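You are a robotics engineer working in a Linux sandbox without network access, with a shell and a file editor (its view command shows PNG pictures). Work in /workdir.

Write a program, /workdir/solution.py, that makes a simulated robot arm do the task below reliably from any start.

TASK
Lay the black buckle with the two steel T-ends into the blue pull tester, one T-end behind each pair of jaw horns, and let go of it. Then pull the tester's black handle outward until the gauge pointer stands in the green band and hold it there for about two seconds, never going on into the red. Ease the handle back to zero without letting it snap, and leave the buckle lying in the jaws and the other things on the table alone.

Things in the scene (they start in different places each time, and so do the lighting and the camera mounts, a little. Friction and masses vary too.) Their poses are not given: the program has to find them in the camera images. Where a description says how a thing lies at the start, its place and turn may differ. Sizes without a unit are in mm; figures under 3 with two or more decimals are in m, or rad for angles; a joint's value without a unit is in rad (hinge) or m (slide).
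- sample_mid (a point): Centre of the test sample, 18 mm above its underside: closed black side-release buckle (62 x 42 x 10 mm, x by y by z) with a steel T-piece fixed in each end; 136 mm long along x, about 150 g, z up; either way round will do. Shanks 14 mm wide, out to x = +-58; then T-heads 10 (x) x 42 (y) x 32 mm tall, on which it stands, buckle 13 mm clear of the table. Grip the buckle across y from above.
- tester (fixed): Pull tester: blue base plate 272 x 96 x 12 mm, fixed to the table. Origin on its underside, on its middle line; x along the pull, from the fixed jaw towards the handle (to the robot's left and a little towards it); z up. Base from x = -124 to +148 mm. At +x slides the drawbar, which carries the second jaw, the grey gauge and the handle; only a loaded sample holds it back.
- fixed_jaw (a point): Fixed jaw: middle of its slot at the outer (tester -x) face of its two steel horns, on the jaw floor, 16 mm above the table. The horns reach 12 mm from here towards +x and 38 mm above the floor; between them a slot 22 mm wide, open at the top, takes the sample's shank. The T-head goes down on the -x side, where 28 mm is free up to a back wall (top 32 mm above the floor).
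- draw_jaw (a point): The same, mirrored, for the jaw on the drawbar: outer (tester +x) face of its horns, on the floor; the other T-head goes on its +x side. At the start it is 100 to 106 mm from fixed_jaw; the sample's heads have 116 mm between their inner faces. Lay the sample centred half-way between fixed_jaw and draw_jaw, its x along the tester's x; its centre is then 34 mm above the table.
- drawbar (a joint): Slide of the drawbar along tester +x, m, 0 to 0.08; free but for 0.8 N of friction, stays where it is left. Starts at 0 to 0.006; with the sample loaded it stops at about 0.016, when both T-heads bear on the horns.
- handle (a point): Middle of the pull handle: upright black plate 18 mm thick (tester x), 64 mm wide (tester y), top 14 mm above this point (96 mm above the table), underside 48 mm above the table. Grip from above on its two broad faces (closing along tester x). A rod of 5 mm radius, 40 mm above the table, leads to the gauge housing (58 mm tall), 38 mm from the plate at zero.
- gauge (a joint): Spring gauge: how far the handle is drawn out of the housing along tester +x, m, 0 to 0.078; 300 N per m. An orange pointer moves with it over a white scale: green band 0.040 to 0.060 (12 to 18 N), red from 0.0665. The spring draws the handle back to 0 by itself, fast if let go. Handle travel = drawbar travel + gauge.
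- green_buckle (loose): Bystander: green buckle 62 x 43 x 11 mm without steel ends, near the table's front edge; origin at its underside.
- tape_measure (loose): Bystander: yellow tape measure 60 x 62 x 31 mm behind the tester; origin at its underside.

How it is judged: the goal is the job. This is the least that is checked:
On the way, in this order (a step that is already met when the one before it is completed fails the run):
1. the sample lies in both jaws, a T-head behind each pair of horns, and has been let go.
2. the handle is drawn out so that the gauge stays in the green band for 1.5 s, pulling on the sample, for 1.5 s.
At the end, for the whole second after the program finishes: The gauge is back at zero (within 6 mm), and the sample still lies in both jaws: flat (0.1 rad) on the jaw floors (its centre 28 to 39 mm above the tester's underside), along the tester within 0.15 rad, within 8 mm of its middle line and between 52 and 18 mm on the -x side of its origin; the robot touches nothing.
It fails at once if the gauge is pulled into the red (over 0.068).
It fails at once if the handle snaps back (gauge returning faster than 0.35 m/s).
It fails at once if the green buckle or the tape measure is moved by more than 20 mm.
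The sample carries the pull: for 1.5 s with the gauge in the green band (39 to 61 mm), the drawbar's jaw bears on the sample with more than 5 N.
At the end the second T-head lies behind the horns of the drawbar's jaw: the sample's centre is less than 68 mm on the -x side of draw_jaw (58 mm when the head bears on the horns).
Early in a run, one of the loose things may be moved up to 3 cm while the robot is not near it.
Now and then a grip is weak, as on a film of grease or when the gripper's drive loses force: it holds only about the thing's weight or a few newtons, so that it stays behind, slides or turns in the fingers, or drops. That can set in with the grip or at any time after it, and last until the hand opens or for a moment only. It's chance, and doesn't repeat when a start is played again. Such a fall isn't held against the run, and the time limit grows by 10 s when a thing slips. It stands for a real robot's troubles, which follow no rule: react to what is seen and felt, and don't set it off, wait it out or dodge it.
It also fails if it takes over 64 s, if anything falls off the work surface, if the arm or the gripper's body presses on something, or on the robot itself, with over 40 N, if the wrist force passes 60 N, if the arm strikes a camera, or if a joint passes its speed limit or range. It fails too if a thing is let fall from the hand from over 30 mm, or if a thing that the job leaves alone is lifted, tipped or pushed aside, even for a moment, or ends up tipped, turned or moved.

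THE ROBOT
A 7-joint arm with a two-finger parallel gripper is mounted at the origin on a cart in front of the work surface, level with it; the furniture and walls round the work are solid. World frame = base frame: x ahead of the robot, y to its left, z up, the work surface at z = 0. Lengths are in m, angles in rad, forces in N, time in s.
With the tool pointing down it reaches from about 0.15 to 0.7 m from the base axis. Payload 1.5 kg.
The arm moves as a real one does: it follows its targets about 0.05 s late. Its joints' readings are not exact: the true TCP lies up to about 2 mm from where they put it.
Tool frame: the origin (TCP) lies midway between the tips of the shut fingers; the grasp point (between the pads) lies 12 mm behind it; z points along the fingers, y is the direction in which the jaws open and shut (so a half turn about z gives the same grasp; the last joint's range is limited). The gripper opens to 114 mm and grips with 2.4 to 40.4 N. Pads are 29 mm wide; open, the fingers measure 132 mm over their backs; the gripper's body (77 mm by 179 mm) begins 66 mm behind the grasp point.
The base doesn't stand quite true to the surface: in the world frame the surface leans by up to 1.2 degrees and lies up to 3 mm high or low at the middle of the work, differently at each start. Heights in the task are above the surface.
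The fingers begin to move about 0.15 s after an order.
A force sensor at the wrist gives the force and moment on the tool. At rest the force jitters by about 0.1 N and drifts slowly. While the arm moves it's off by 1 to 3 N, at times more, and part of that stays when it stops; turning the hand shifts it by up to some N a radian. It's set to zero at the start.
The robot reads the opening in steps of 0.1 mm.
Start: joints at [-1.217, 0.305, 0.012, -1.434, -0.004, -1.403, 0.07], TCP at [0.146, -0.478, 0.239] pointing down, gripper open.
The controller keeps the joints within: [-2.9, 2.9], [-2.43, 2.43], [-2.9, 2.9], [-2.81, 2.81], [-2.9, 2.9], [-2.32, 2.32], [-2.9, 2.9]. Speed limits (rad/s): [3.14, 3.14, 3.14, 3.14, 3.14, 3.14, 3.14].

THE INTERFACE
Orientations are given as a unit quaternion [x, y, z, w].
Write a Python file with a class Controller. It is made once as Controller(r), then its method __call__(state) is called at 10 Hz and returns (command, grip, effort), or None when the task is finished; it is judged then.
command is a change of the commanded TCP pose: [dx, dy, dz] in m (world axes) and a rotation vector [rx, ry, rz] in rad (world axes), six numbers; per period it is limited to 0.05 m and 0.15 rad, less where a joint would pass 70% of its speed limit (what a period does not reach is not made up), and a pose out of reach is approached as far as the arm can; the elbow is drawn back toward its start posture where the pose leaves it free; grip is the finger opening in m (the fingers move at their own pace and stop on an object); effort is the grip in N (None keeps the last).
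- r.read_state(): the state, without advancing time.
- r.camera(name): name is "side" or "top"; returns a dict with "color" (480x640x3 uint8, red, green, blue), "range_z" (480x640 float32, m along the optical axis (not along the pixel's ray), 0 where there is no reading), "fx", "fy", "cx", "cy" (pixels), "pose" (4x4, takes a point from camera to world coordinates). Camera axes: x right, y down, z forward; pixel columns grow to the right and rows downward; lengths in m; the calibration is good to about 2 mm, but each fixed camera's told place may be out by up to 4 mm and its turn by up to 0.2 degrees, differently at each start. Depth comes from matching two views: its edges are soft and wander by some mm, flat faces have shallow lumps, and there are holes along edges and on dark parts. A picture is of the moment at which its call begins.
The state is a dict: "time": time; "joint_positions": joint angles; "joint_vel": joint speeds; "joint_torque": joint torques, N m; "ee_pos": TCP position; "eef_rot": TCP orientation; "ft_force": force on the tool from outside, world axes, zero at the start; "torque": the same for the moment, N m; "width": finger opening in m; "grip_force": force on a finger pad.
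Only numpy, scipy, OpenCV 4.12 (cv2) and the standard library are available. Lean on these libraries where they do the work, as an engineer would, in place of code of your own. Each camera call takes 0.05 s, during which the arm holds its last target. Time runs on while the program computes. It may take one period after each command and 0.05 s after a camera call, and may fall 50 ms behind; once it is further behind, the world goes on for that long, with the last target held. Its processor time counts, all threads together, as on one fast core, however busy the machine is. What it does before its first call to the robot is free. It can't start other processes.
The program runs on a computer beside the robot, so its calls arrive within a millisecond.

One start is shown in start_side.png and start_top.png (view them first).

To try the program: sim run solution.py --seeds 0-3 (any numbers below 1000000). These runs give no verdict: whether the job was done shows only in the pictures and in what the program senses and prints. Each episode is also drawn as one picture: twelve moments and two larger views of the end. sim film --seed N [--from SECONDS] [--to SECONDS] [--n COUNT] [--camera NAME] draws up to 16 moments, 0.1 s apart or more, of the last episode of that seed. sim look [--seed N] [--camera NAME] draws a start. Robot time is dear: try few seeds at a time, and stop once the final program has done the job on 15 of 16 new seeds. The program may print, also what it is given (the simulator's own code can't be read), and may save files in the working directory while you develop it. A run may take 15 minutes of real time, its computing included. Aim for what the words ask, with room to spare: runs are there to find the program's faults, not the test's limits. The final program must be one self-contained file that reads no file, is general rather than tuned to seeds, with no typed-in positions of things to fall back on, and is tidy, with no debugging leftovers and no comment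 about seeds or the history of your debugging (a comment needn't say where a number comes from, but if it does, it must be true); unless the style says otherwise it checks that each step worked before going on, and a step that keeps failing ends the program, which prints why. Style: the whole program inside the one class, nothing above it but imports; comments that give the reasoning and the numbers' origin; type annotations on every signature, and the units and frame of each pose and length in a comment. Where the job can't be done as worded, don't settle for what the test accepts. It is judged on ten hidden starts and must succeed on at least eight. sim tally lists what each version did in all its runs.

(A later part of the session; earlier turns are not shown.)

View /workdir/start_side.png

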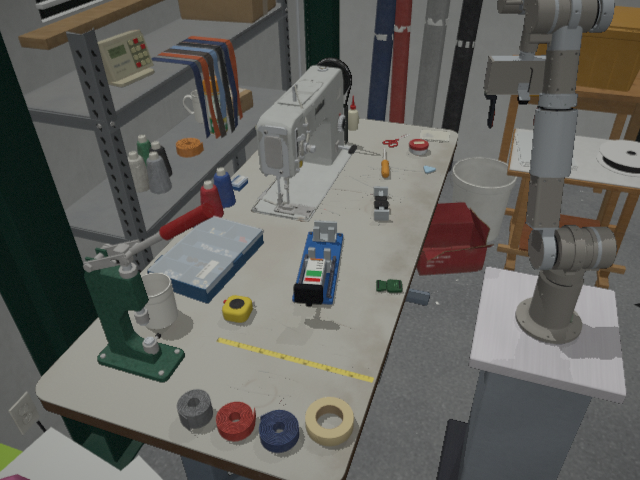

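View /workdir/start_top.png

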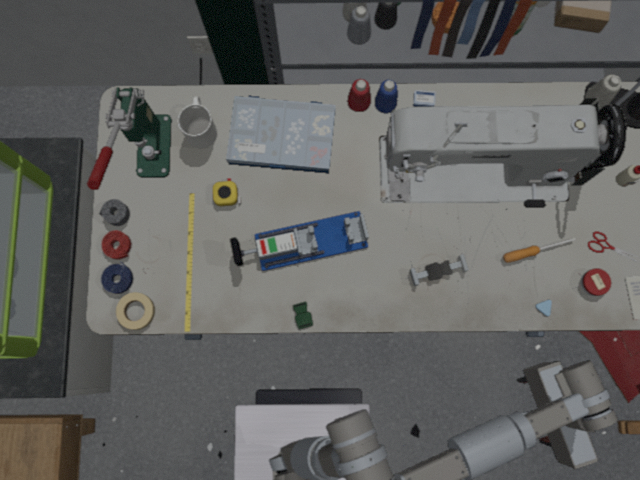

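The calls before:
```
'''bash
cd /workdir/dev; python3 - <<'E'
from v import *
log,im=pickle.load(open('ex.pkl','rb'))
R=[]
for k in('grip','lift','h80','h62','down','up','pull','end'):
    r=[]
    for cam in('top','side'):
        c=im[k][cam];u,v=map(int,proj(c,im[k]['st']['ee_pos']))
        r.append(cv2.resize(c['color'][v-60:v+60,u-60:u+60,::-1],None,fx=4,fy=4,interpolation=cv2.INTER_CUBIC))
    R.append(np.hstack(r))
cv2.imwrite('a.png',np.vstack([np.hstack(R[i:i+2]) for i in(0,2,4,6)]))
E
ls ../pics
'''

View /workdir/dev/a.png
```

```text
film_7_1.png
```

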